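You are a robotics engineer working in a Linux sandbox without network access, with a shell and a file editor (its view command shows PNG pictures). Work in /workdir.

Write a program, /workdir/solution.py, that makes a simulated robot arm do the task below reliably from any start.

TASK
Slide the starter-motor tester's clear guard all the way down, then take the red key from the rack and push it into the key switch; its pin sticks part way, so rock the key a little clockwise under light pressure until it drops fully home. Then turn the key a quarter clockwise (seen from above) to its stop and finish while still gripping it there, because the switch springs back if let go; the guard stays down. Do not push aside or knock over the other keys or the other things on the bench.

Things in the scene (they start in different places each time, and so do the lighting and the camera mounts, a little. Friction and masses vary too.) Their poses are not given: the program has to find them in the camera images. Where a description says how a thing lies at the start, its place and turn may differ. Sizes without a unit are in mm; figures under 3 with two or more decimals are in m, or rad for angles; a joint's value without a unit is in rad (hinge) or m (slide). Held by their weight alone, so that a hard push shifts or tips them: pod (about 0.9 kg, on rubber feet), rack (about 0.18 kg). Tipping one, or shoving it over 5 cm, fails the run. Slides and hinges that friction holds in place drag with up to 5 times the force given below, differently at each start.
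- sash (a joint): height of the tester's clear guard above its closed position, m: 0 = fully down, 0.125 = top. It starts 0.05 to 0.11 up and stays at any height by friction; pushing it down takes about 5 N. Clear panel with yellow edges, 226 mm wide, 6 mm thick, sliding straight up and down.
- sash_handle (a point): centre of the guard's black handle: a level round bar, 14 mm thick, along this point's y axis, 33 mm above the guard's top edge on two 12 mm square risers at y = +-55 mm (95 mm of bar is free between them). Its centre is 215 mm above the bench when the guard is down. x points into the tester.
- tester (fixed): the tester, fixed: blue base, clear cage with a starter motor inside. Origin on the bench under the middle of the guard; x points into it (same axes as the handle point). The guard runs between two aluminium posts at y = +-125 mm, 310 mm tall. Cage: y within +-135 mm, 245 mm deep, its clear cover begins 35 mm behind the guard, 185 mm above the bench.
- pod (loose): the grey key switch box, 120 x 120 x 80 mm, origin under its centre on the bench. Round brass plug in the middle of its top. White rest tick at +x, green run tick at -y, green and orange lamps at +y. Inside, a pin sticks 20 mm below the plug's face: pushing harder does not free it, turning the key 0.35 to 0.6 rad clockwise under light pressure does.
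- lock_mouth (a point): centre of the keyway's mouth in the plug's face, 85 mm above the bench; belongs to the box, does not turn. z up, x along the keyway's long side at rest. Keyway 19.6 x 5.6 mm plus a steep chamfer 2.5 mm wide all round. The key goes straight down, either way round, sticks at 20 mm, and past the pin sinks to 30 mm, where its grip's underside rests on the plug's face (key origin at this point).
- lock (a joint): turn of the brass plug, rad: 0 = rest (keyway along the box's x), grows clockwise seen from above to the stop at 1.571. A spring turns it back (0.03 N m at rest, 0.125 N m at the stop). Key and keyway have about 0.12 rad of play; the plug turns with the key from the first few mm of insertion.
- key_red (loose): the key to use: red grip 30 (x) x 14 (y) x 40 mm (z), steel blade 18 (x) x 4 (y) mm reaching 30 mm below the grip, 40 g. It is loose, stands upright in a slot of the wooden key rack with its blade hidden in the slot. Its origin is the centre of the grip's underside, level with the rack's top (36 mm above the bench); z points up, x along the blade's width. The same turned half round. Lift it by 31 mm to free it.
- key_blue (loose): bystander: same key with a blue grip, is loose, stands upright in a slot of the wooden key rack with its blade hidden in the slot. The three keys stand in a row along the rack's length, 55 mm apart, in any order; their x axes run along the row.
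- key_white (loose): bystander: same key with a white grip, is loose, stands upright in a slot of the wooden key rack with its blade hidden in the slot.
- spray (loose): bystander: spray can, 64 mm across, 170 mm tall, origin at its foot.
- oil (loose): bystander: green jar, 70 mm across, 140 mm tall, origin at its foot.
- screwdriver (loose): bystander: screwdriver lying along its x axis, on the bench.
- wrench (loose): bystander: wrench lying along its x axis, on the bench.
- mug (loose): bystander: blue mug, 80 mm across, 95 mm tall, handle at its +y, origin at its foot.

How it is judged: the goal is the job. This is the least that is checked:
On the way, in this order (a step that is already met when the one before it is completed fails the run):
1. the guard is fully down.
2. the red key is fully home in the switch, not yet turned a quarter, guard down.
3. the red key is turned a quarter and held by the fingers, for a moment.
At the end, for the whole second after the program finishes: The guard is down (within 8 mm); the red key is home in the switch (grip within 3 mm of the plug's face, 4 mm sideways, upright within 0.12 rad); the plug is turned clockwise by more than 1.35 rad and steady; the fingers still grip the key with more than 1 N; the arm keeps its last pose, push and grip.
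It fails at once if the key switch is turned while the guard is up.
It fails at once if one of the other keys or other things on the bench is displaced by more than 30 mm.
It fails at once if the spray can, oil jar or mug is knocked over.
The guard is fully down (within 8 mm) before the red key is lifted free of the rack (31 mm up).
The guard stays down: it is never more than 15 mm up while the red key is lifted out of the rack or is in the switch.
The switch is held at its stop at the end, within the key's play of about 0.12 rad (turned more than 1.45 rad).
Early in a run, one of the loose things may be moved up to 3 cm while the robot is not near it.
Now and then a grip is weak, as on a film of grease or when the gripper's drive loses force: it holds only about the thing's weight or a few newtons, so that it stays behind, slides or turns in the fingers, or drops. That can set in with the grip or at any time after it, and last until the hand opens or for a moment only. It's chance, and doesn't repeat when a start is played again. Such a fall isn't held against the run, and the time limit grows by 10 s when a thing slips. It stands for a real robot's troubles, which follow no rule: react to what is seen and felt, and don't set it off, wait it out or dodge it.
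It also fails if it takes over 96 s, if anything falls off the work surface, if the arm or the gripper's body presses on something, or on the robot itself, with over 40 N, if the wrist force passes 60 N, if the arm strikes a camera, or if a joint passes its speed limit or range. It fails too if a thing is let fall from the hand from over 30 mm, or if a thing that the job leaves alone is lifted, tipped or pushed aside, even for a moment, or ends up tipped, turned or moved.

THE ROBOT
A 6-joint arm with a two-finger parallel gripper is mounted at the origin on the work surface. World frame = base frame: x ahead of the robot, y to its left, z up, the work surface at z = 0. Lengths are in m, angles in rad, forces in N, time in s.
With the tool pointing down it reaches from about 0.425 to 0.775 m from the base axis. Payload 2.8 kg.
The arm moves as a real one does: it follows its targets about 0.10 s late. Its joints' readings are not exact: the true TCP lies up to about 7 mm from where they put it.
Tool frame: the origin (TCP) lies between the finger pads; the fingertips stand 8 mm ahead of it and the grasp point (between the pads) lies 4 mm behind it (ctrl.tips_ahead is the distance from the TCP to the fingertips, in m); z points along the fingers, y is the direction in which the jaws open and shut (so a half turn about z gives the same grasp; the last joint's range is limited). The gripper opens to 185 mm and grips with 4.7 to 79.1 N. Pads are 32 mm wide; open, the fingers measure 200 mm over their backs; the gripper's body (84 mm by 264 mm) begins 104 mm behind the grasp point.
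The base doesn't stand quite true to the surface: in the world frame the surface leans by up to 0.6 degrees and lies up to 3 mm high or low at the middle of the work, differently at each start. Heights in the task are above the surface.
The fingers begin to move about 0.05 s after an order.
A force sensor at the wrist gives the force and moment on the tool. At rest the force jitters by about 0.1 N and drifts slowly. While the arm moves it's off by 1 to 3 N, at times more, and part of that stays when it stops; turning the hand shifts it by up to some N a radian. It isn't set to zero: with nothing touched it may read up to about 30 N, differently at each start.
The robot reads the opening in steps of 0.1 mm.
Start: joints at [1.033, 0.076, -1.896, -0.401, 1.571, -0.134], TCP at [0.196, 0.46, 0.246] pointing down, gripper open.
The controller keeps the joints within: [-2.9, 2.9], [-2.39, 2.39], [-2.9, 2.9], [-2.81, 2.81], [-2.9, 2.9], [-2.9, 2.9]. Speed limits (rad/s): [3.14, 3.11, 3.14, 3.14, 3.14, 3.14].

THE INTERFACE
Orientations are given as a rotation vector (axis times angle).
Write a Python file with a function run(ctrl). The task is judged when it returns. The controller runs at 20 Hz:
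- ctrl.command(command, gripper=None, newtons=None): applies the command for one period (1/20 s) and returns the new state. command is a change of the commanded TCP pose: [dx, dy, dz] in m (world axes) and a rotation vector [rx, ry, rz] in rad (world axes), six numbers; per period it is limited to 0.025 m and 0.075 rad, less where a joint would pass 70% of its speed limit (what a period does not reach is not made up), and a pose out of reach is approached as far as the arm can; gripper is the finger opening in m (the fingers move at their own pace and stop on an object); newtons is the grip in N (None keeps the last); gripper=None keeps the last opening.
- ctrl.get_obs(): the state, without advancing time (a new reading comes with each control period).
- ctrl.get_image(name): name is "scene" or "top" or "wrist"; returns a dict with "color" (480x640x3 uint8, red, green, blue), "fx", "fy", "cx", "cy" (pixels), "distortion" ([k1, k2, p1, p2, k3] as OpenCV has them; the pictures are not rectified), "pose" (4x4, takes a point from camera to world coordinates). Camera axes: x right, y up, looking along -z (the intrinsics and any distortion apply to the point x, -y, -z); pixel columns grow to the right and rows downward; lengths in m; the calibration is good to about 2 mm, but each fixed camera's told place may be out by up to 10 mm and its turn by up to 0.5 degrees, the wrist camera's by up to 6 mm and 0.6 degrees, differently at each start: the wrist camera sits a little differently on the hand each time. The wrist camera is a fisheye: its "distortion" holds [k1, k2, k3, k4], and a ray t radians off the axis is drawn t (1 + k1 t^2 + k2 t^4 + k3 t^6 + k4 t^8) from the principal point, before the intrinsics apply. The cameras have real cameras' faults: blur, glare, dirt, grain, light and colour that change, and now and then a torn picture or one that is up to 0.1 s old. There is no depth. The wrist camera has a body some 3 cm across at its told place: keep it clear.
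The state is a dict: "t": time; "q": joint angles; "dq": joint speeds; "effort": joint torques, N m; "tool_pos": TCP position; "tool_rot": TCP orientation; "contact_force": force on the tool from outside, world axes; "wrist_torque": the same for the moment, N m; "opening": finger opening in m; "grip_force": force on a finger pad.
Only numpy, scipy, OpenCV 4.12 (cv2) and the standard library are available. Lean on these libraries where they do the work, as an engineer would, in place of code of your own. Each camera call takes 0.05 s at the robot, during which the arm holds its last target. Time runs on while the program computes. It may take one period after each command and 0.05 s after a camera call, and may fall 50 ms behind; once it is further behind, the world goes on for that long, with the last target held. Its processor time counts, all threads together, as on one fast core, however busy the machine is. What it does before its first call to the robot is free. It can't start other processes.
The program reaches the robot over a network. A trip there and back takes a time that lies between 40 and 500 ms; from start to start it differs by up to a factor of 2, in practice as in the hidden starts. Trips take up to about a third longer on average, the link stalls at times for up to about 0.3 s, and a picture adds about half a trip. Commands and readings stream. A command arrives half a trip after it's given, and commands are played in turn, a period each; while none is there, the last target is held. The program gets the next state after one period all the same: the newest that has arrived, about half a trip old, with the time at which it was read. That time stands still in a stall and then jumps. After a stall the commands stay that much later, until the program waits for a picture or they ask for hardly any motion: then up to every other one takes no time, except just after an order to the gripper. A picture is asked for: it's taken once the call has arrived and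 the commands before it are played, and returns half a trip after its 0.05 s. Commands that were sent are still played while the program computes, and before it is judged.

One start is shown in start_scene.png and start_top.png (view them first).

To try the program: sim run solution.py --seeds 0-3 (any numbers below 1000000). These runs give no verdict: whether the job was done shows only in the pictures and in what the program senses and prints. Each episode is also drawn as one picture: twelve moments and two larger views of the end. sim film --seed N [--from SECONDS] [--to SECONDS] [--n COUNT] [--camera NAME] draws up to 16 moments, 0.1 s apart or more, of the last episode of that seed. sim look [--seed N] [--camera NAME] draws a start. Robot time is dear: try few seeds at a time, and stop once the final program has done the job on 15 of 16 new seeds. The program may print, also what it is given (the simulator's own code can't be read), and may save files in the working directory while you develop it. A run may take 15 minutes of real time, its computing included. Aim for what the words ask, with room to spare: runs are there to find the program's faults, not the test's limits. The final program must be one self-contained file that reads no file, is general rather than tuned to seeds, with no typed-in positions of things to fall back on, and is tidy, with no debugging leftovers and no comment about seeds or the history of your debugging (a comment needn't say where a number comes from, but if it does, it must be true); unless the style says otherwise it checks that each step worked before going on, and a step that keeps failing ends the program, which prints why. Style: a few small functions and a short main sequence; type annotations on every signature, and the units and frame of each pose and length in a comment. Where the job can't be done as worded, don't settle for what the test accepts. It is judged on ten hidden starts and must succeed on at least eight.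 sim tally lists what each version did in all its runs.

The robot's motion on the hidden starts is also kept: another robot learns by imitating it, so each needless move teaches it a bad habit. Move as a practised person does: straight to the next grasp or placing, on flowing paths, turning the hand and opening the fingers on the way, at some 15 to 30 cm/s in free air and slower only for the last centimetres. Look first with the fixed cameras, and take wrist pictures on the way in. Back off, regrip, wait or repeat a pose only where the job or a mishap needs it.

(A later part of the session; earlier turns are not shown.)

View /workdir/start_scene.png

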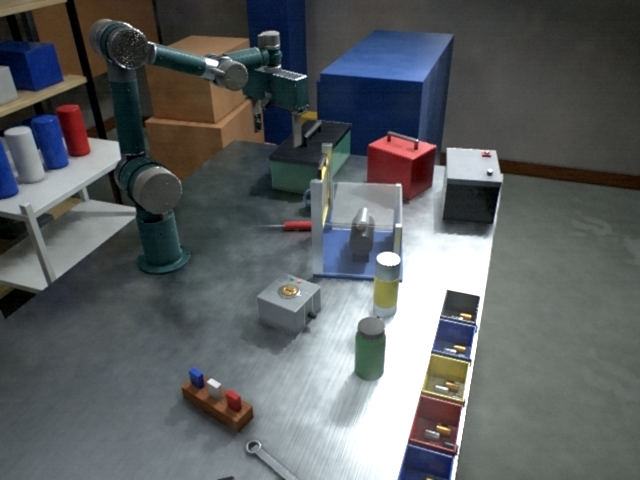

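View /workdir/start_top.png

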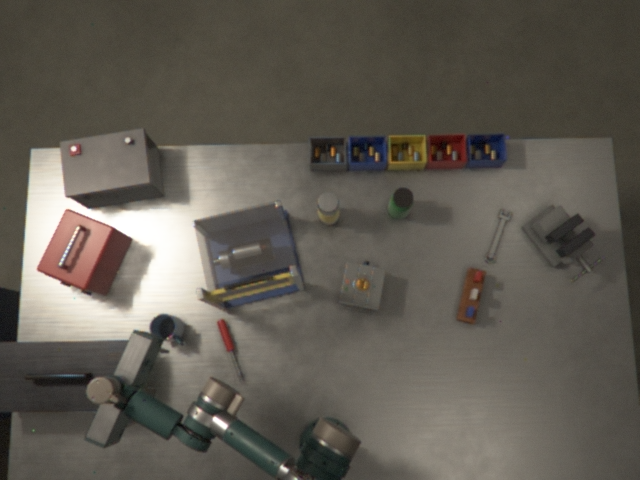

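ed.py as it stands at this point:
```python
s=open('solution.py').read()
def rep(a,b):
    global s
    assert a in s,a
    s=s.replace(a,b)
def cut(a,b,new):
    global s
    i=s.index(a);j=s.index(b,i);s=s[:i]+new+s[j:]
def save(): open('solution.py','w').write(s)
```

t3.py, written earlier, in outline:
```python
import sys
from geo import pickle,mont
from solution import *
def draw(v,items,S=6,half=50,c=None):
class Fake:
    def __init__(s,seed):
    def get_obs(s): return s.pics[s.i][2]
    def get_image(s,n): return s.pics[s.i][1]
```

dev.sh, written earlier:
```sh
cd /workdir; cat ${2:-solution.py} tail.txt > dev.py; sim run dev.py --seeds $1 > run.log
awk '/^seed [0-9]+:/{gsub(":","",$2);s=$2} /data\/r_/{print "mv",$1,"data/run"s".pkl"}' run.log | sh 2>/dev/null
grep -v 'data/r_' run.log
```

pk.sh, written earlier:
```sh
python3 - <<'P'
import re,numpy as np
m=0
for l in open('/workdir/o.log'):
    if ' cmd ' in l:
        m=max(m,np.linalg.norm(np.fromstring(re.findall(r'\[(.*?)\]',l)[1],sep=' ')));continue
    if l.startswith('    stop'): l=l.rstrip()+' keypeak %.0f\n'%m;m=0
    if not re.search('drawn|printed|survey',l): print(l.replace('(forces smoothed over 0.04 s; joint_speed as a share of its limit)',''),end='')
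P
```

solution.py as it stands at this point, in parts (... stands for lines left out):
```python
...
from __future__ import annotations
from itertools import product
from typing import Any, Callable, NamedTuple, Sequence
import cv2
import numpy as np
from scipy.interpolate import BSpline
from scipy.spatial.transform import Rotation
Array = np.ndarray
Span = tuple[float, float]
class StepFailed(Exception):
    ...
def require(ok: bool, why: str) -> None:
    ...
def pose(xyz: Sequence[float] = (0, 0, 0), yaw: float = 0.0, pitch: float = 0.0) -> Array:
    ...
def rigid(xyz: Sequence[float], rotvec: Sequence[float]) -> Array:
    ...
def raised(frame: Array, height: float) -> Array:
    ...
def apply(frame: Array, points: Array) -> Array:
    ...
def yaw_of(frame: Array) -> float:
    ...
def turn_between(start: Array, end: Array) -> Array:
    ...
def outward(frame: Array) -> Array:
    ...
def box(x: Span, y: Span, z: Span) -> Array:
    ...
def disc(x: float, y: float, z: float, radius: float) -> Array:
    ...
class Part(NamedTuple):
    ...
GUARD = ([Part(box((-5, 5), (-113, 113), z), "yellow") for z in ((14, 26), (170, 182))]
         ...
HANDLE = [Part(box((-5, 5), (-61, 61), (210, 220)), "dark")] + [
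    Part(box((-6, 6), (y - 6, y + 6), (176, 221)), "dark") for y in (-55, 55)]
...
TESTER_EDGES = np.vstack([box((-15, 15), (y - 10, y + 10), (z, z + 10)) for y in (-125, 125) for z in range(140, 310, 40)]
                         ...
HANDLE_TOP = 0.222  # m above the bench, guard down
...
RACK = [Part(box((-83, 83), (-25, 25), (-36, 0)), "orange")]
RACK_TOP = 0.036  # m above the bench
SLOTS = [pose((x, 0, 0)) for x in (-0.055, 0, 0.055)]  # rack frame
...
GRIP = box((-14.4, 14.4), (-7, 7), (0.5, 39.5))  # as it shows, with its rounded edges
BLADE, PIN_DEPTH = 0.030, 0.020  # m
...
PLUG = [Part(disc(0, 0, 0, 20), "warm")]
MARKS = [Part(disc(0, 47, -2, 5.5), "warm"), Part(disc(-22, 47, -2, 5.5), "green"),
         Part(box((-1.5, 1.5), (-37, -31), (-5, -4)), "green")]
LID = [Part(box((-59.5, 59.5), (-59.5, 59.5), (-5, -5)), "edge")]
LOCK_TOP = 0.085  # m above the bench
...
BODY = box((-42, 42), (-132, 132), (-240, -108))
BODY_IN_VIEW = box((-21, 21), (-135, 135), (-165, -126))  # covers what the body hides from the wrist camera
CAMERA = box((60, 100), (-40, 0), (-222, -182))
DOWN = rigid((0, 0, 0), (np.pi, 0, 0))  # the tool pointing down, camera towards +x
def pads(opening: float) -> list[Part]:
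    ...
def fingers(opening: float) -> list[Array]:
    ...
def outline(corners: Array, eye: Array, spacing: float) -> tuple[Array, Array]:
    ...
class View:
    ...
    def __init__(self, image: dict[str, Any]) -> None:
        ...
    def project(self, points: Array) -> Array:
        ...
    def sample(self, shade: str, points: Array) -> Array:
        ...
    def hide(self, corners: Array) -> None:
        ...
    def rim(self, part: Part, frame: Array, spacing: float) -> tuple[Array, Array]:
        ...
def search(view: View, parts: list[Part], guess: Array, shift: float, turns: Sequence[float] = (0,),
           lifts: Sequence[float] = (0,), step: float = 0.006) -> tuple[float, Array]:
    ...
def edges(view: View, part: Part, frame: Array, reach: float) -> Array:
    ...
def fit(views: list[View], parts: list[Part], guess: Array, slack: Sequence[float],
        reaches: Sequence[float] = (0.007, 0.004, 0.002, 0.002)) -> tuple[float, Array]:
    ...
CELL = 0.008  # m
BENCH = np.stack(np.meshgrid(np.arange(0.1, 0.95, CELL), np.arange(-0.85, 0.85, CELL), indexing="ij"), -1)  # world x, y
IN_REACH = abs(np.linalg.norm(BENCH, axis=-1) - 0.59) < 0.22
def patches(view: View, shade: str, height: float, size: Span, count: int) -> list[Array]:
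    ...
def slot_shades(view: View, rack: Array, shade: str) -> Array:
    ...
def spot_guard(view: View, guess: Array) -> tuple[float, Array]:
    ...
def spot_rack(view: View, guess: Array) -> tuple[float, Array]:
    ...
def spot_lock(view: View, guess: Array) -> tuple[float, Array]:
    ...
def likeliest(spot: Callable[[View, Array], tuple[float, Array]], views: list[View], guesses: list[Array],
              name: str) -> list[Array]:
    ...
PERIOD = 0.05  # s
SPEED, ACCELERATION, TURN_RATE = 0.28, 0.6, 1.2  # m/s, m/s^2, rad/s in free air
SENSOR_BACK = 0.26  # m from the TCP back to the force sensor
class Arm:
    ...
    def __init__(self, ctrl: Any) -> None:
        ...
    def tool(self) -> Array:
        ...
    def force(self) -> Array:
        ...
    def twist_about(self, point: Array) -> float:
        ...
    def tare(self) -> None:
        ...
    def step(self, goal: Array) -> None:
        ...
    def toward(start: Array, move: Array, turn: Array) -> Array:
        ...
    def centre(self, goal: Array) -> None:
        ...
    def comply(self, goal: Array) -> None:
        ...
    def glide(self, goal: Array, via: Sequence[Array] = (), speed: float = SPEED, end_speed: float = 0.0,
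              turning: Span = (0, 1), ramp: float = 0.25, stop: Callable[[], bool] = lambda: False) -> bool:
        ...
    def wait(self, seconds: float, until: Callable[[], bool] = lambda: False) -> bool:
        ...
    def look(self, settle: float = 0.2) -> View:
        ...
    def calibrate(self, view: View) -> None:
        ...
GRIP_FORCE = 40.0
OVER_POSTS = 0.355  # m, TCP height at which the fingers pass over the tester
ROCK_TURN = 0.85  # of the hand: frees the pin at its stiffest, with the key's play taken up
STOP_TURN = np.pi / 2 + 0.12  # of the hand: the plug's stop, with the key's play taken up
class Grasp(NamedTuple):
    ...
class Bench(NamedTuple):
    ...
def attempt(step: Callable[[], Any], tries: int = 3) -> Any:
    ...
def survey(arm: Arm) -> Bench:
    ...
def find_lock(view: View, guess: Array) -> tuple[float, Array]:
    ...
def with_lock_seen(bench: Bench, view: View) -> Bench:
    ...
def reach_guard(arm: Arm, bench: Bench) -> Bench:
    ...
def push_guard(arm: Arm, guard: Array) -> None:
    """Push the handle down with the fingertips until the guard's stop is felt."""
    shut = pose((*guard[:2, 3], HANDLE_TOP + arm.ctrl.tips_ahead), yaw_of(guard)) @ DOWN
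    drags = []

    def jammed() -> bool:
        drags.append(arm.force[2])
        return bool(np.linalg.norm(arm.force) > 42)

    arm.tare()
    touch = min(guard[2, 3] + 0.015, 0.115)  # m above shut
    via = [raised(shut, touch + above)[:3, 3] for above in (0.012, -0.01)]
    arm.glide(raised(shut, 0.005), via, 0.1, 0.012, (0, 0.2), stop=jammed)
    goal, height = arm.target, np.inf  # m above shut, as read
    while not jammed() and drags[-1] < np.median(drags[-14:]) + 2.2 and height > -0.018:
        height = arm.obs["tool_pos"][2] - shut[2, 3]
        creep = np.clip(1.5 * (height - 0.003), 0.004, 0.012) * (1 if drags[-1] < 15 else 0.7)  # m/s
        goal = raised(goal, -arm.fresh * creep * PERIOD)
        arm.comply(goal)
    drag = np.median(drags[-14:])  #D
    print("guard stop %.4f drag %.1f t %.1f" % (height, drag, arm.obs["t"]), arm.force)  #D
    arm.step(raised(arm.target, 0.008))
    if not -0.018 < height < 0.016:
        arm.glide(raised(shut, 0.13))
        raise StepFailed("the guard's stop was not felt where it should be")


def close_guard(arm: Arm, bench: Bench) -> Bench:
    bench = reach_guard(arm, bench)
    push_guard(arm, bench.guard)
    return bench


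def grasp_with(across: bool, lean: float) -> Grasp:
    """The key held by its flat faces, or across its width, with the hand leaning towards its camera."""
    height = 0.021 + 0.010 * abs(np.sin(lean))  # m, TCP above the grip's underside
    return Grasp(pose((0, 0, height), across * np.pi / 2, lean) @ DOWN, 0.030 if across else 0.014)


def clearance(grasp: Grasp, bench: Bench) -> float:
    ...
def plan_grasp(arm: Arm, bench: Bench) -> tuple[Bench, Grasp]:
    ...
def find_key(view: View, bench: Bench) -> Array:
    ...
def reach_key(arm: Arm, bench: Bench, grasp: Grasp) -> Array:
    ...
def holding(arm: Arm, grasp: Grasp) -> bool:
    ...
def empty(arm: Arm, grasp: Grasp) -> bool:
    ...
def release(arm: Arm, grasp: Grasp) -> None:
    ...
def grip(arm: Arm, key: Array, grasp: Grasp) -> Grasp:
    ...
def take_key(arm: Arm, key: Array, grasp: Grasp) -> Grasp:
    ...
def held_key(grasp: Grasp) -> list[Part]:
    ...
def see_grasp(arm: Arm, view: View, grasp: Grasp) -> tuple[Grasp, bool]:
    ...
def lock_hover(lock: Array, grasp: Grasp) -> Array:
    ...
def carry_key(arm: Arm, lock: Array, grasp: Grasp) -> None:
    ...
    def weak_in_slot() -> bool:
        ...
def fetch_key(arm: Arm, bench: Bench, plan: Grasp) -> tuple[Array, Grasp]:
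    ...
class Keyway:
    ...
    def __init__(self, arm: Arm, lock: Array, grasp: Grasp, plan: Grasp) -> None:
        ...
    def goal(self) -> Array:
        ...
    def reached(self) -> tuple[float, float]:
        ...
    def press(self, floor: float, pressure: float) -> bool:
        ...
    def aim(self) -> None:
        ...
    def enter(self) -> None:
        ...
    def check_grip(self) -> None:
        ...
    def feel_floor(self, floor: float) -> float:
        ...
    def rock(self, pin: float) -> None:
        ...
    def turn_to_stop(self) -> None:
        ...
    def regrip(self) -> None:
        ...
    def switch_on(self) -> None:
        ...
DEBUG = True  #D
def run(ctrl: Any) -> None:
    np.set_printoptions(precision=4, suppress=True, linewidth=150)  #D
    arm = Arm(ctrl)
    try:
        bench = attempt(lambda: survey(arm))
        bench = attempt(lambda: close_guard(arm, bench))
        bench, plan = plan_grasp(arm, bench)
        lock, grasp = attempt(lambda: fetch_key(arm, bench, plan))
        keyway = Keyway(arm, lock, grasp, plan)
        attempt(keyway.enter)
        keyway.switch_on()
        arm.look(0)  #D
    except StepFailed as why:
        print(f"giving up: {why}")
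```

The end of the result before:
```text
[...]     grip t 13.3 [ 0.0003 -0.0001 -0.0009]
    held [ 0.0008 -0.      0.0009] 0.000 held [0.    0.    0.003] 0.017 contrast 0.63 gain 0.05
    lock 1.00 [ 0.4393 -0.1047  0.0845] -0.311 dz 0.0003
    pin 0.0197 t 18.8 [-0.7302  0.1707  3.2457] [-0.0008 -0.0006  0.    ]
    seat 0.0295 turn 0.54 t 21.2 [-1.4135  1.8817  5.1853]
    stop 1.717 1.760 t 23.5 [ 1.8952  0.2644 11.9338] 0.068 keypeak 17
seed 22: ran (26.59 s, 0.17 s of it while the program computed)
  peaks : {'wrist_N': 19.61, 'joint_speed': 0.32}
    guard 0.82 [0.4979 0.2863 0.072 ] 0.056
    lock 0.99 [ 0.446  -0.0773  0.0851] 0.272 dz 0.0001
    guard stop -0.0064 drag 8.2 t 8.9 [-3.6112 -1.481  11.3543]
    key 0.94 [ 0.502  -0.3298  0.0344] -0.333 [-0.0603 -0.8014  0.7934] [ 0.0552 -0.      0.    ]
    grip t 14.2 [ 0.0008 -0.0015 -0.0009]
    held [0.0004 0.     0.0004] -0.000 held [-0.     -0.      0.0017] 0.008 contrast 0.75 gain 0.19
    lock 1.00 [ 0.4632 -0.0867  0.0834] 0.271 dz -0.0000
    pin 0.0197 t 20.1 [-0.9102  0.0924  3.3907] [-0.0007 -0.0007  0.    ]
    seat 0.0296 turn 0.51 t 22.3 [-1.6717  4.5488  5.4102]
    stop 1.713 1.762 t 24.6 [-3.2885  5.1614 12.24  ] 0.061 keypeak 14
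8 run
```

```bash
cd /workdir; python3 - <<'E'
from ed import *
cut("    drags = []","def grasp_with(",'''    drags = []  # push needed just above the stop's zone, where any guard is sliding

    def height() -> float:
        return arm.obs["tool_pos"][2] - shut[2, 3]

    def stopped() -> bool:
        if 0.012 < height() < 0.03:
            drags.append(arm.force[2])
        drag = np.median(drags) if drags else 0
        limit = drag + 2.5 if drag > 3 and height() < 0.012 else 30
        return bool(arm.force[2] > limit or np.linalg.norm(arm.force) > 42)

    arm.tare()
    touch = np.clip(guard[2, 3] + 0.02, 0.07, 0.115)  # m above shut
    via = [raised(shut, touch + above)[:3, 3] for above in (0.012, -0.01)]
    arm.glide(raised(shut, 0.005), via, 0.1, 0.012, (0, 0.2), stop=stopped)
    goal = arm.target
    while not stopped() and height() > -0.018:
        creep = np.clip(1.5 * (height() - 0.002), 0.0045, 0.012) * (1 if arm.force[2] < 15 else 0.7)  # m/s
        goal = raised(goal, -arm.fresh * creep * PERIOD)
        arm.comply(goal)
    down = -0.018 < height() < 0.013
    print("guard stop %.4f drag %.1f t %.1f" % (height(), np.median(drags), arm.obs["t"]), arm.force)  #D
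    arm.step(raised(arm.target, 0.008))
    if not down:
        arm.glide(raised(shut, 0.13))
        raise StepFailed("the guard's stop was not felt where it should be")


''')
rep("bench = attempt(lambda: close_guard(arm, bench))","bench = attempt(lambda: reach_guard(arm, bench))\n        attempt(lambda: push_guard(arm, bench.guard))")
save()
E
python3 - <<'E'
from t3 import *
f=Fake(19)
for c,g,o in f.log:
    if 12.6<o['t']<14.2: print('%.2f %.4f'%(o['t'],o['tool_pos'][2]),o['contact_force'].round(1),'%.4f %.1f'%(o['opening'],o['grip_force']),g)
E
sh dev.sh 10,18,30-35 > o.log; sh pk.sh; sim tally
```

```text
12.61 0.0557 [ -4.8 -15.7  14.3] 0.0326 0.0 0.0
12.70 0.0557 [ -4.8 -15.5  14.3] 0.0172 0.0 0.0
12.74 0.0557 [ -4.5 -15.1  14.2] 0.0138 40.0 0.0
12.78 0.0557 [ -4.8 -15.6  14.2] 0.0138 40.0 0.0
12.84 0.0557 [ -4.8 -15.4  14.2] 0.0138 40.0 0.0
12.89 0.0557 [ -4.8 -15.5  14.2] 0.0138 40.0 0.0
12.95 0.0557 [ -4.7 -15.5  14.2] 0.0140 9.5 0.0
13.00 0.0557 [ -4.8 -15.4  14.2] 0.0140 4.9 0.0
13.03 0.0557 [ -4.8 -15.3  14.1] 0.0140 4.6 0.0
13.10 0.0557 [ -4.8 -15.3  14.1] 0.0140 4.5 0.0
13.15 0.0558 [ -4.2 -15.5  14. ] 0.0140 4.5 0.0
13.19 0.0561 [ -4.1 -15.6  13.3] 0.0140 4.5 0.0
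13.25 0.0582 [ -5.2 -15.1  14. ] 0.0140 4.5 0.026000000000000002
13.28 0.0595 [ -5.2 -15.   14.6] 0.0140 4.5 0.026000000000000002
13.35 0.0613 [ -4.4 -15.7  14.1] 0.0140 4.5 0.026000000000000002
13.40 0.0610 [ -5.5 -15.1  14.3] 0.0140 4.5 0.026000000000000002
13.44 0.0604 [ -4.6 -15.2  15.1] 0.0140 4.5 0.026000000000000002
13.48 0.0591 [ -4.6 -15.5  14.2] 0.0140 4.5 0.026000000000000002
13.49 0.0588 [ -4.6 -15.5  14.2] 0.0140 4.5 0.026000000000000002
13.60 0.0562 [ -5.3 -15.6  13.7] 0.0236 0.0 0.026000000000000002
13.64 0.0561 [ -5.  -15.5  14. ] 0.0250 0.0 0.039
13.70 0.0562 [ -5.1 -15.5  14.4] 0.0257 0.0 0.039
13.75 0.0562 [ -5.2 -15.4  14.3] 0.0259 0.0 0.039
13.80 0.0563 [ -5.2 -15.4  14.3] 0.0260 0.0 0.039
13.84 0.0563 [ -5.  -15.5  14.4] 0.0260 0.0 0.039
13.90 0.0563 [ -5.1 -15.3  14.4] 0.0262 0.0 0.039
13.94 0.0563 [ -5.  -15.3  14.5] 0.0301 0.0 0.039
14.00 0.0563 [ -4.7 -15.9  13.2] 0.0362 0.0 0.039
14.03 0.0570 [ -5.2 -15.5  12.5] 0.0376 0.0 0.039
14.09 0.0612 [ -4.8 -15.2  12.4] 0.0387 0.0 0.039
14.15 0.0690 [ -4.5 -14.9  13.5] 0.0389 0.0 0.039
14.18 0.0730 [ -4.6 -15.3  13.8] 0.0389 0.0 0.039
seed 10: ran (24.87 s, 0.28 s of it while the program computed)
  peaks : {'wrist_N': 32.89, 'joint_speed': 0.32}
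    guard 0.66 [0.6653 0.2533 0.0666] 0.003
    lock 0.89 [ 0.5356 -0.0897  0.0851] 0.267 dz 0.0001
    guard stop -0.0034 drag 8.4 t 8.3 [-5.6598  2.6987 11.8137]
    key 0.94 [ 0.6229 -0.2197  0.0355] 0.344 [-0.3864  0.0004  0.5493] [ 0.0552 -0.0005  0.    ]
    grip t 13.3 [ 0.0004 -0.0002 -0.0009]
    held [-0.      0.      0.0004] -0.000 held [0.     0.     0.0006] -0.011 contrast 0.72 gain 0.00
    lock 1.00 [ 0.5441 -0.1102  0.0846] 0.275 dz 0.0001
    pin 0.0184 t 18.3 [-1.1465  0.41    4.7946] [-0.0003 -0.0012  0.    ]
    seat 0.0283 turn 0.57 t 20.6 [-1.0768  3.4072  6.7884]
    stop 1.713 1.757 t 22.8 [-3.5326  1.5441 12.3626] 0.065 keypeak 14
seed 18: ran (27.86 s, 0.29 s of it while the program computed)
  peaks : {'wrist_N': 27.29, 'joint_speed': 0.32}
    guard 0.84 [0.5999 0.3446 0.0585] -0.101
    lock 0.95 [0.5506 0.0339 0.0851] 0.048 dz 0.0001
    guard stop -0.0020 drag 8.3 t 7.7 [-4.624  -1.8643 12.4336]
    lock 1.00 [0.5531 0.0361 0.0852] 0.052 dz 0.0001
    clear [0.039 0.038 0.038 0.043 0.037 0.045 0.033 0.049 0.03  0.059 0.026 0.07 ]
    key 0.93 [ 0.4708 -0.3965  0.0333] -0.135 [-0.3383  0.0016  0.4553] [ 0.055  -0.0001  0.    ]
    grip t 14.7 [ 0.0003  0.0001 -0.0008]
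    held [ 0.0007 -0.      0.0007] 0.000 held [-0.      0.      0.0043] -0.001 contrast 0.45 gain 0.13
    lock 1.00 [0.5534 0.036  0.0825] 0.058 dz 0.0002
    pin 0.0193 t 21.2 [-0.9493  0.0263  3.5679] [-0.0006 -0.0008  0.    ]
    seat 0.0292 turn 0.54 t 23.4 [0.1088 3.5721 5.4591]
    stop 1.719 1.760 t 25.8 [ 8.2625  0.651  11.0931] 0.066 keypeak 16
seed 30: stopped at 26.36 s: the arm or the gripper's body pressed on something with over 40 N (26.36 s, 0.17 s of it while the program computed)
  peaks : {'wrist_N': 23.66, 'joint_speed': 0.49}
    guard 0.79 [0.5201 0.2083 0.0499] 0.027
    lock 0.38 [0.4888 0.0209 0.085 ] -2.844 dz -0.0000
    guard stop -0.0068 drag 8.8 t 8.1 [-4.7416 -1.6143 13.2028]
    lock 1.00 [ 0.5058 -0.0103  0.0849] -0.332 dz -0.0001
    clear [-0.038 -0.04  -0.015 -0.041 -0.004 -0.031  0.001 -0.017 -0.003 -0.005 -0.005  0.005]
    key 0.75 [ 0.4833 -0.3361  0.0341] -0.214 [ 0.0103 -0.3071  0.6414] [ 0.0552 -0.      0.    ]
    grip t 15.2 [ 0.001   0.0007 -0.0002]
    held [-0.0004  0.      0.0004] 0.000 held [-0.      0.     -0.0009] 0.022 contrast 0.82 gain 0.00
    lock 1.00 [ 0.5043 -0.0123  0.0832] -0.311 dz 0.0001
    pin 0.0219 t 22.1 [-0.5743  0.515   3.1865] [-0.0003 -0.0003  0.    ]
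    seat 0.0322 turn 0.41 t 25.2 [-2.7072 -2.9456  5.4077]
seed 31: ran (27.89 s, 0.17 s of it while the program computed)
  peaks : {'wrist_N': 21.39, 'joint_speed': 0.41}
    guard 0.87 [0.5435 0.3038 0.0813] -0.046
    lock 0.90 [ 0.6331 -0.1511  0.085 ] -0.265 dz 0.0000
    guard stop -0.0025 drag 8.3 t 7.2 [-3.9985 -2.2324 11.5557]
    key 1.00 [ 0.5333 -0.316   0.0316] 0.308 [ 0.3423 -0.0346 -0.4325] [-0.0549 -0.      0.    ]
    grip t 12.7 [ 0.0002 -0.     -0.0008]
    trying again: the key slipped in the fingers
    key 1.00 [ 0.5334 -0.3159  0.032 ] 0.310 [ 0.3403 -0.0345 -0.4537] [-0.0548 -0.0002  0.    ]
    grip t 16.4 [-0.0003 -0.     -0.001 ]
    held [ 0.0001 -0.      0.0001] -0.000 held [-0.      0.      0.0016] -0.005 contrast 0.48 gain 0.00
    lock 1.00 [ 0.636  -0.1446  0.0812] -0.278 dz 0.0001
    pin 0.0183 t 21.6 [-0.6416  0.514   3.9942] [-0.0007 -0.001   0.    ]
    seat 0.0281 turn 0.51 t 23.8 [-1.4526  2.4185  5.262 ]
    stop 1.701 1.732 t 25.9 [ 0.4349  2.7378 11.418 ] 0.066 keypeak 13
seed 32: ran (26.84 s, 0.37 s of it while the program computed)
  peaks : {'wrist_N': 24.38, 'joint_speed': 0.32}
    guard 0.81 [0.5032 0.3696 0.0582] -0.245
    lock 0.88 [ 0.4589 -0.0962  0.0851] 0.118 dz 0.0001
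    guard stop -0.0033 drag 8.2 t 8.2 [-3.6661 -2.4285 11.957 ]
    key 0.90 [ 0.4803 -0.3636  0.0348] 0.133 [-0.2818  0.0387  0.7626] [0.0559 0.0004 0.    ]
    grip t 14.0 [ 0.0003 -0.0001 -0.0009]
    held [ 0.0004 -0.      0.0004] -0.000 held [-0.     -0.      0.0018] 0.003 contrast 0.76 gain 0.02
    lock 1.00 [ 0.4883 -0.0882  0.0838] 0.133 dz 0.0001
    pin 0.0199 t 20.0 [-0.9044  0.1098  3.3508] [-0.0005 -0.0004  0.    ]
    seat 0.0298 turn 0.60 t 22.4 [-1.5292  5.7564  5.4497]
    stop 1.719 1.773 t 24.8 [ 0.4439  2.5102 -3.8698] -0.015 keypeak 26
seed 33: ran (28.13 s, 0.23 s of it while the program computed)
  peaks : {'wrist_N': 22.92, 'joint_speed': 0.32}
    guard 0.73 [0.552  0.2756 0.0684] 0.312
    lock 0.99 [ 0.5038 -0.1104  0.085 ] 0.034 dz -0.0000
    guard stop -0.0064 drag 8.8 t 8.1 [-4.2391 -2.9636 12.2785]
    key 0.77 [ 0.5494 -0.3347  0.0333] -0.538 [-0.6104  0.6284  0.0012] [-0.0004 -0.0002  0.    ]
    grip t 13.3 [ 0.0002 -0.0001 -0.0009]
    held [0.0006 0.     0.0006] 0.000 held [-0.     -0.      0.0091] -0.003 contrast 0.70 gain 0.61
    lock 1.00 [ 0.5064 -0.1133  0.0823] 0.024 dz -0.0000
    taking the key afresh: the grip on the key has failed
    grip t 21.1 [ 0.0002 -0.0004 -0.0002]
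    pin 0.0201 t 22.0 [-2.1926  0.5235  4.496 ] [0. 0. 0.]
    seat 0.0300 turn 0.48 t 24.1 [-2.2003 -2.2911  5.4705]
    stop 1.704 1.735 t 26.2 [-6.6053 -5.5998 12.5835] 0.072 keypeak 16
seed 34: ran (25.22 s, 0.23 s of it while the program computed)
  peaks : {'wrist_N': 29.17, 'joint_speed': 0.32}
    guard 0.81 [0.4472 0.2883 0.0495] -0.043
    lock 0.98 [ 0.5289 -0.0778  0.0849] 0.320 dz -0.0001
    guard stop -0.0059 drag 8.9 t 7.4 [-3.7342  0.3838 11.7314]
    key 0.92 [ 0.5475 -0.3714  0.0356] 0.085 [-0.5406  0.0118  0.6774] [ 0.0565 -0.      0.    ]
    grip t 12.9 [ 0.0007 -0.0007 -0.0009]
    held [0.0004 0.     0.0006] 0.000 held [-0.     -0.      0.0037] -0.010 contrast 0.73 gain 0.14
    lock 0.97 [ 0.5135 -0.0678  0.0845] 0.315 dz -0.0001
    pin 0.0187 t 18.7 [-2.2734  3.8988  3.4392] [-0.0004  0.0002  0.    ]
    seat 0.0285 turn 0.45 t 21.0 [ 0.9613 -2.1846  4.6371]
    stop 1.714 1.749 t 23.3 [-6.3174 -3.5978 12.2551] 0.073 keypeak 14
seed 35: ran (22.37 s, 0.39 s of it while the program computed)
  peaks : {'wrist_N': 21.78, 'joint_speed': 0.46}
    guard 0.76 [0.4666 0.2295 0.098 ] -0.077
    lock 0.67 [ 0.478  -0.0108  0.0849] 0.292 dz -0.0001
    guard stop -0.0023 drag 9.0 t 7.3 [-4.2995 -2.1575 12.3752]
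    lock 0.70 [ 0.4777 -0.0186  0.0849] 0.323 dz -0.0001
    clear [-0.036 -0.03  -0.042 -0.018 -0.023 -0.007 -0.016  0.009 -0.008  0.025 -0.018  0.041]
    key 0.54 [ 0.6138 -0.3297  0.0353] -0.450 [0.0002 0.5191 0.    ] [0.0001 0.0006 0.    ]
    grip t 14.2 [ 0.0004 -0.0002 -0.0008]
    held [-0.  0.  0.] -0.000 held [-0.0049 -0.      0.0083] 0.104 contrast 0.69 gain 0.54
    lock 0.33 [0.5235 0.0486 0.0843] 1.955 dz -0.0000
    trying again: the key switch is not where it was
    held [-0.0002 -0.     -0.0002] -0.000 held [ 0.001   0.     -0.0009] -0.001 contrast 0.64 gain 0.01
    lock 0.14 [0.485  0.0518 0.0843] -0.755 dz 0.0000
    trying again: the key switch is not where it was
    held [0.0001 0.     0.0004] -0.000 held [ 0.0009  0.     -0.0019] 0.001 contrast 0.60 gain 0.04
    lock 0.37 [ 0.5063 -0.0497  0.0843] 2.155 dz -0.0000
    trying again: the key switch is not where it was
    held [-0.     -0.      0.0002] -0.000 held [ 0.0009  0.     -0.0022] 0.001 contrast 0.66 gain 0.03
    lock 0.17 [0.4975 0.0514 0.0843] -1.356 dz 0.0000
    trying again: the key switch is not where it was
    held [-0.0001  0.      0.0002] 0.000 held [ 0.0009  0.     -0.0025] 0.001 contrast 0.63 gain 0.02
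    lock 0.31 [ 0.5064 -0.0495  0.0843] 2.138 dz 0.0000
    trying again: the key switch is not where it was
    held [-0.0001  0.      0.0002] -0.000 held [ 0.0009  0.     -0.0025] 0.001 contrast 0.66 gain 0.01
    lock 0.36 [ 0.5065 -0.052   0.0843] -1.560 dz 0.0000
    trying again: the key switch is not where it was
    held [-0.0001 -0.      0.0002] -0.000 held [ 0.0009  0.     -0.0025] 0.001 contrast 0.65 gain 0.03
    lock 0.38 [ 0.5065 -0.0505  0.0843] -1.530 dz -0.0000
    trying again: the key switch is not where it was
    held [-0.     -0.      0.0003] -0.000 held [ 0.0009  0.     -0.0022] 0.001 contrast 0.67 gain 0.03
    lock 0.13 [0.4824 0.0521 0.0843] -0.743 dz 0.0000
    trying again: the key switch is not where it was
    held [-0.0001 -0.      0.0002] -0.000 held [ 0.0009  0.     -0.0023] 0.001 contrast 0.67 gain 0.02
    lock 0.27 [ 0.5281 -0.0405  0.0843] 1.236 dz 0.0000
    giving up: the key switch is not where it was
8 run
version 1, grab.py: 24 runs, on seeds 0-23; peak wrist force 0 N, highest fall 0 mm, largest shift of a thing to be left alone 0 mm
version 2, ex1.py: 3 runs, on seeds 0-1,6; peak wrist force 61 N, highest fall 0 mm, largest shift of a thing to be left alone 0 mm
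version 3, ex1.py: 1 runs, on seeds 0; peak wrist force 43 N, highest fall 0 mm, largest shift of a thing to be left alone 0 mm
version 4, dev.py: 1 runs, on seeds 0; peak wrist force 34 N, highest fall 0 mm, largest shift of a thing to be left alone 4 mm
version 5, dev.py: 1 runs, on seeds 0; peak wrist force 32 N, highest fall 0 mm, largest shift of a thing to be left alone 4 mm
version 6, dev.py: 4 runs, on seeds 1-3,6; peak wrist force 43 N, highest fall 0 mm, largest shift of a thing to be left alone 4 mm
version 7, dev.py: 8 runs, on seeds 4-5,7,9,11,13,15,23; peak wrist force 59 N, highest fall 0 mm, largest shift of a thing to be left alone 4 mm
version 8, dev.py: 6 runs, on seeds 4,8,10-12,14; peak wrist force 52 N, highest fall 0 mm, largest shift of a thing to be left alone 3 mm
version 9, dev.py: 8 runs, on seeds 10,16-22; peak wrist force 23 N, highest fall 0 mm, largest shift of a thing to be left alone 3 mm
version 10, dev.py: 8 runs, on seeds 10,18,30-35; peak wrist force 33 N, highest fall 5 mm, largest shift of a thing to be left alone 5 mm
The program as it stands hasn't run.
```

```bash
cd /workdir; ls -t pics | head -8; awk '/^seed 32:/{p=1} /^seed 33:/{p=0} p' o.log | tail -62 | awk 'NR%3==0' | cut -c1-105; awk '/^seed 30:/{p=1} /^seed 31:/{p=0} p' o.log | tail -12| cut -c1-105; cp $(ls -t pics/film_*_30.png | head -1) b.png; cat > t11.py <<'E'
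from t3 import *
V=list(views(35));W=list(views(30));X=list(views(11))
print(W[-1][2]['q'],Fake(30).log[-1][2]['q'],Fake(11).log[-1][2]['q'],Fake(6).log[-1][2]['q'])
cv2.imwrite('a.png',mont([x[0].image['color'][...,::-1] for x in V[1:5]+W[4:5]+X[4:5]],3))
E
python3 t11.py
```

View /workdir/a.png

View /workdir/b.png

```text
film_64_35.png
film_64_34.png
film_64_33.png
film_64_32.png
film_64_31.png
film_64_30.png
film_64_18.png
film_64_10.png
      22.05 cmd 31.1 0.60 [ -0.3   0.  -29.1] 0.600 [0.3 4.3 1.4] 0.179 0.0138 40
      22.18 cmd 31.5 0.60 [ -0.3  -0.  -29.4] 0.600 [0.4 4.9 1.6] 0.149 0.0138 40
      22.32 cmd 32.0 0.60 [ -0.2  -0.1 -29.7] 0.601 [0.5 5.2 1.6] 0.148 0.0138 40
    seat 0.0298 turn 0.60 t 22.4 [-1.5292  5.7564  5.4497]
      22.59 cmd 32.3 0.66 [  0.2  -0.3 -29.9] 0.601 [-4.3  7.1 11.1] 0.170 0.0138 40
      22.76 cmd 32.2 0.80 [  0.4  -0.4 -30. ] 0.601 [-8.4  8.2 17.5] 0.163 0.0138 40
      22.91 cmd 31.2 0.95 [  0.6  -0.6 -30. ] 0.605 [-8.3  8.3 18.8] 0.177 0.0138 40
      23.03 cmd 30.2 1.10 [  0.6  -0.6 -30. ] 0.653 [-9.4  8.9 19.4] 0.179 0.0138 40
      23.17 cmd 29.2 1.25 [  0.6  -0.6 -30. ] 0.764 [-8.9  9.4 19.9] 0.194 0.0138 40
      23.35 cmd 28.2 1.40 [  0.6  -0.6 -30. ] 0.945 [-8.2  9.6 19.8] 0.242 0.0138 40
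      23.51 cmd 27.0 1.54 [  0.4  -0.6 -30. ] 1.104 [ 0.2  7.9 16.5] 0.267 0.0138 40
      23.64 cmd 26.9 1.61 [ -0.2  -0.5 -29.8] 1.237 [6.1 5.1 7.7] 0.287 0.0138 40
      23.81 cmd 26.9 1.65 [ -1.4  -0.6 -29.8] 1.404 [5.2 3.6 4.5] 0.284 0.0138 40
      23.95 cmd 27.0 1.67 [ -2.5  -0.5 -29.7] 1.529 [4.5 2.7 0.9] 0.291 0.0138 40
      24.09 cmd 27.5 1.69 [ -2.8  -0.4 -29.7] 1.605 [4.4 3.1 0.5] 0.287 0.0138 40
      24.25 cmd 27.9 1.71 [ -3.   -0.4 -29.7] 1.649 [ 3.6  2.8 -2. ] 0.276 0.0138 40
      24.39 cmd 28.4 1.72 [ -3.2  -0.3 -29.3] 1.671 [ 0.2  3.8 -4.1] 0.276 0.0138 40
      24.56 cmd 28.8 1.74 [ -2.3  -0.6 -28.3] 1.691 [ 0.5  2.5 -3.5] 0.264 0.0138 40
      24.69 cmd 29.3 1.76 [ -1.9  -0.4 -28.1] 1.706 [ 0.8  3.1 -3.5] 0.261 0.0138 40
      24.80 cmd 29.6 1.77 [ -1.7  -0.2 -28. ] 1.719 [ 0.4  2.5 -3.9] 0.251 0.0138 40
      25.72 cmd 34.5 0.61 [  0.6   0.7 -31.7] 0.439 [-1.5 -1.1 -1.5] -0.099 0.0297 40
      25.76 cmd 34.7 0.63 [  0.7   0.7 -31.4] 0.455 [-1.2 -0.9 -1.4] -0.138 0.0297 40
      25.82 cmd 34.8 0.66 [  0.7   0.8 -31.5] 0.482 [-0.9 -2.2  1.1] -0.186 0.0297 40
      25.84 cmd 35.0 0.68 [  0.6   0.8 -31.6] 0.494 [-1.1 -2.   1.6] -0.153 0.0297 40
      25.88 cmd 35.1 0.71 [  0.5   0.9 -31.9] 0.510 [-0.7 -1.7  1.6] -0.147 0.0297 40
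      25.97 cmd 35.3 0.73 [  0.4   1.  -32.3] 0.555 [-0.8 -2.9  4.5] -0.157 0.0297 40
      26.02 cmd 35.3 0.76 [  0.4   1.  -32.3] 0.580 [-1.3 -3.2  5.8] -0.181 0.0297 40
      26.05 cmd 35.3 0.78 [  0.4   1.1 -32.3] 0.596 [-1.4 -3.6  6.6] -0.120 0.0297 40
      26.10 cmd 35.3 0.81 [  0.4   1.1 -32.4] 0.621 [-1.9 -3.4  7.6] -0.208 0.0297 40
      26.16 cmd 35.3 0.83 [  0.5   1.1 -32.4] 0.650 [-1.6 -3.1  9.2] -0.222 0.0297 40
      26.21 cmd 35.3 0.86 [  0.5   1.2 -32.5] 0.675 [-1.8 -2.9 10.2] -0.294 0.0297 40
      26.27 cmd 35.3 0.88 [  0.5   1.2 -32.5] 0.704 [-2.  -3.6 11.1] -0.237 0.0297 40
[-0.5495  0.3517 -2.0394 -0.6015  2.3484 -1.8786] [-0.5143  1.1069 -2.6672 -2.6691  2.2571 -0.9012] [-0.1453  0.6589 -2.8205 -2.2422  1.4558  0.3213] [-0.2184  0.4294 -2.1415 -1.0111  1.9194  1.6044]
```

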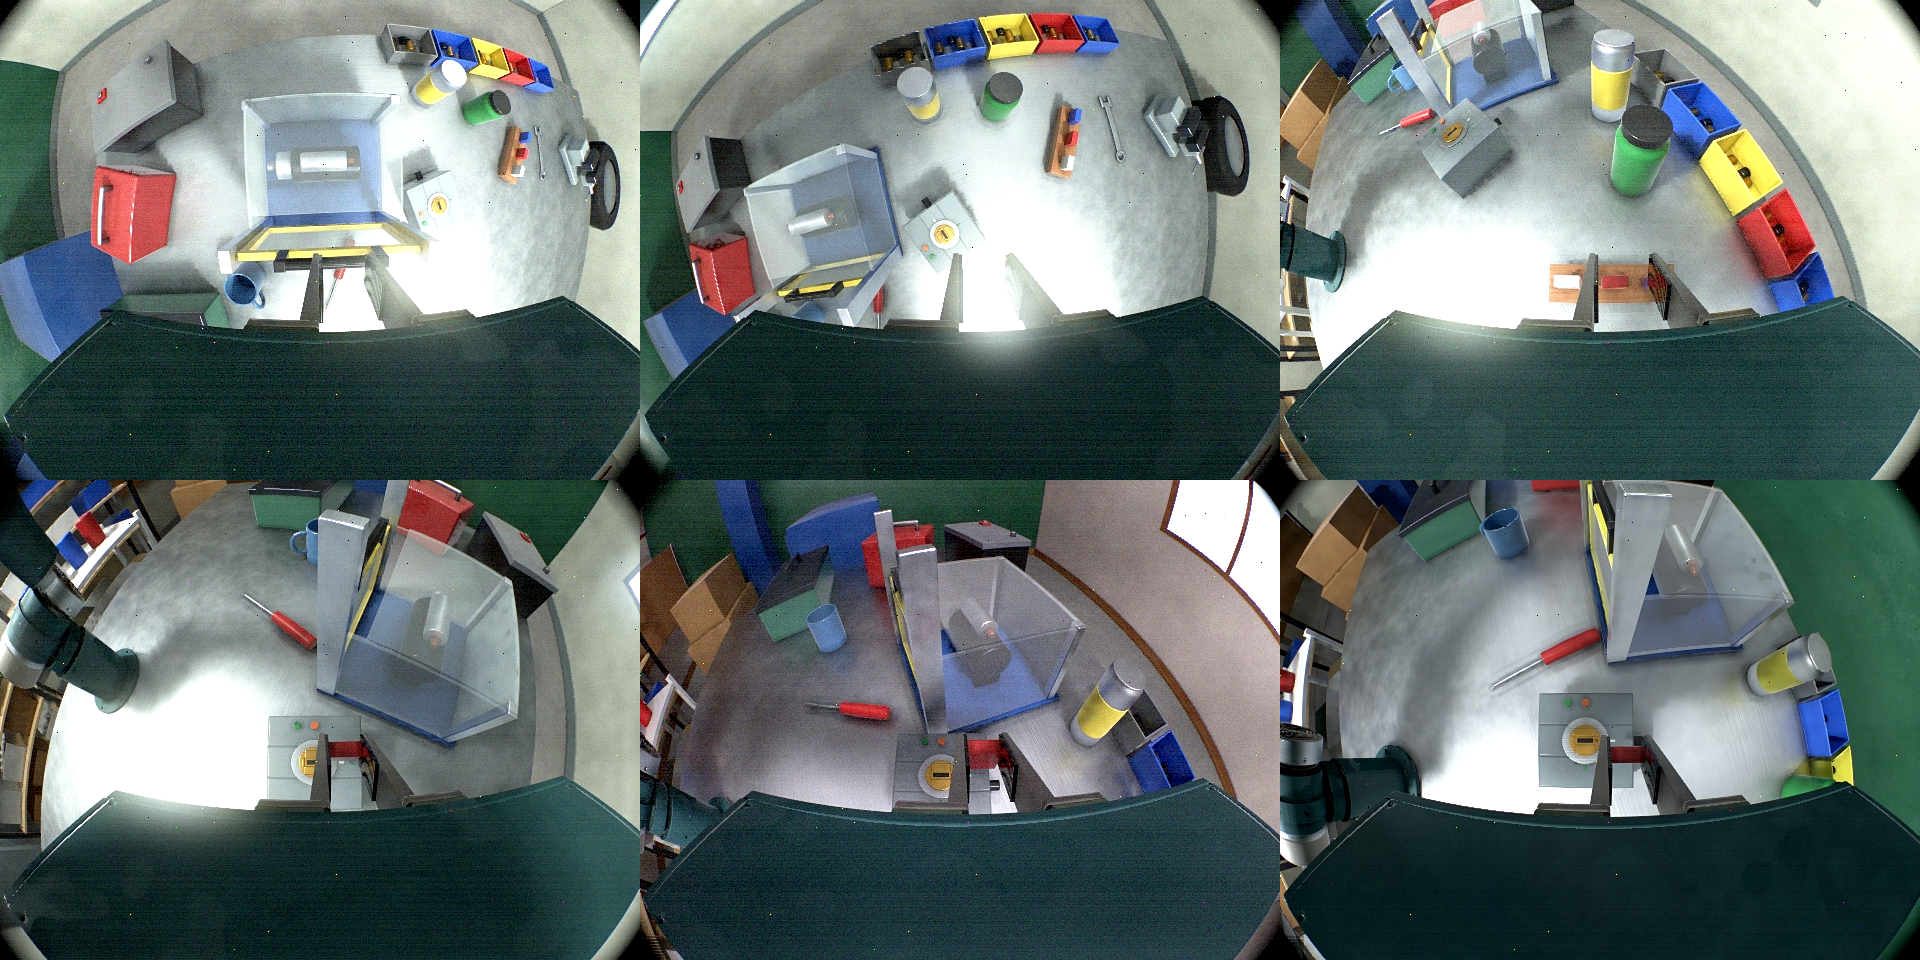

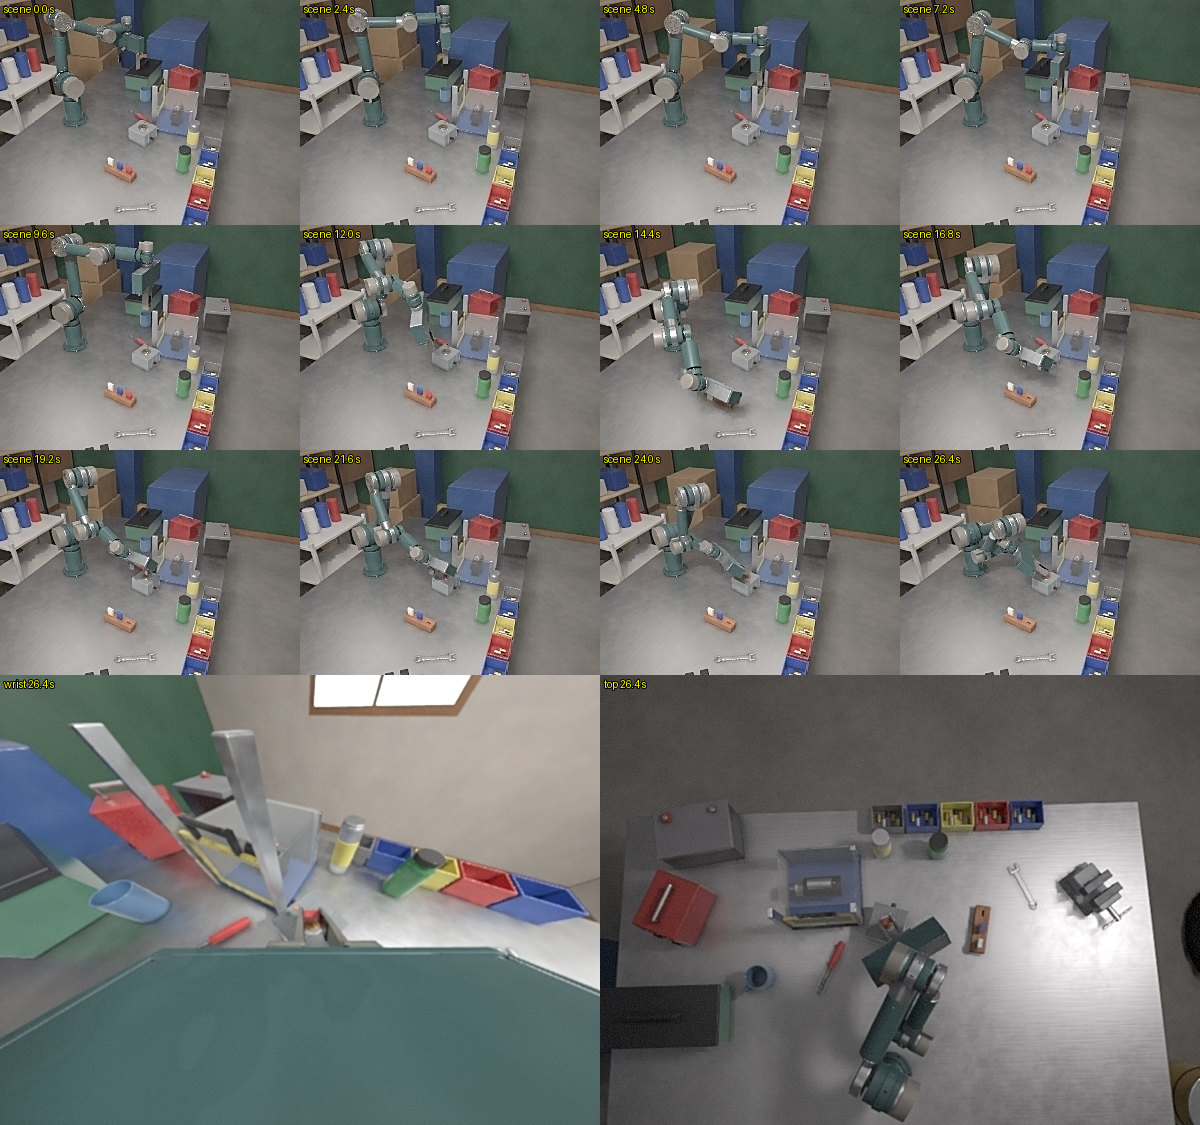

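```bash
cd /workdir; cat solution.py > ex2.py; cat >> ex2.py <<'E'

def run(ctrl):
    np.set_printoptions(precision=4, suppress=True)
    arm=Arm(ctrl);b=reach_guard(arm,survey(arm));push_guard(arm,b.guard)
    T=raised(b.guard,-b.guard[2,3]);arm.opening=.014
    def at(x,y,z,yaw=0,lean=0): return T@pose((x,y,z),yaw,lean)@DOWN
    def probe(tag,x,y,z,d,n=.04,**k):
        arm.glide(at(x,y,z,**k),speed=.15);arm.wait(.6);arm.tare();s=0
        while np.linalg.norm(arm.force)<2.5 and s<n:
            s+=.0002*arm.fresh;arm.step(at(*(np.array([x,y,z])+s*np.array(d)),**k))
        print(tag,(np.linalg.inv(T)@arm.tool)[:3,3],arm.force.round(1),'s',round(s,4))
        arm.step(at(*(np.array([x,y,z])+(s-.004)*np.array(d)),**k));arm.glide(at(x,y,z,**k),speed=.1)
    arm.glide(at(0,0,.36));arm.glide(at(0,-.235,.36))
    probe('bottom on post top',0,-.235,.21,(0,0,-1))
    arm.glide(at(0,-.29,.21))
    probe('end on post',0,-.278,.15,(0,1,0),.03)
    arm.glide(at(-.065,-.29,.15))
    probe('front on post',-.062,-.235,.15,(1,0,0),.035)
    arm.glide(at(-.065,-.29,.15));arm.glide(at(.065,-.29,.15))
    probe('back on post',.062,-.235,.15,(-1,0,0),.035)
E
sim run ex2.py --seeds 14
```

```text
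seed 14: ran (43.13 s, 0.18 s of it while the program computed)
  peaks (forces smoothed over 0.04 s; joint_speed as a share of its limit): {'wrist_N': 19.52, 'joint_speed': 0.26}
  printed:
    survey 1.0 [0.489 0.391 0.07 ] 0.11999999999999975 [ 0.4041 -0.3842  0.036 ] [0, 1] [0.6064 0.0094 0.085 ] 0.18762289458939013
    guard 0.78 [0.4978 0.3966 0.0459] 0.065
    lock 1.00 [0.6038 0.0011 0.085 ] 0.158 dz -0.0000
    guard stop -0.0067 drag 9.0 t 7.6 [-3.0137 -2.7585 11.6545]
    bottom on post top [ 0.0006 -0.2346  0.186 ] [-0.4 -0.2  2.5] s 0.0264
    end on post [ 0.0003 -0.2647  0.1508] [-0.3 -3.8  0.3] s 0.014
    front on post [-0.0378 -0.2346  0.1506] [-4.7 -0.5  0.6] s 0.0254
    back on post [ 0.0431 -0.2346  0.1508] [ 2.8  0.3 -0.9] s 0.0202
seed 14 drawn, picture: /workdir/pics/film_65_14.png
1 run
```

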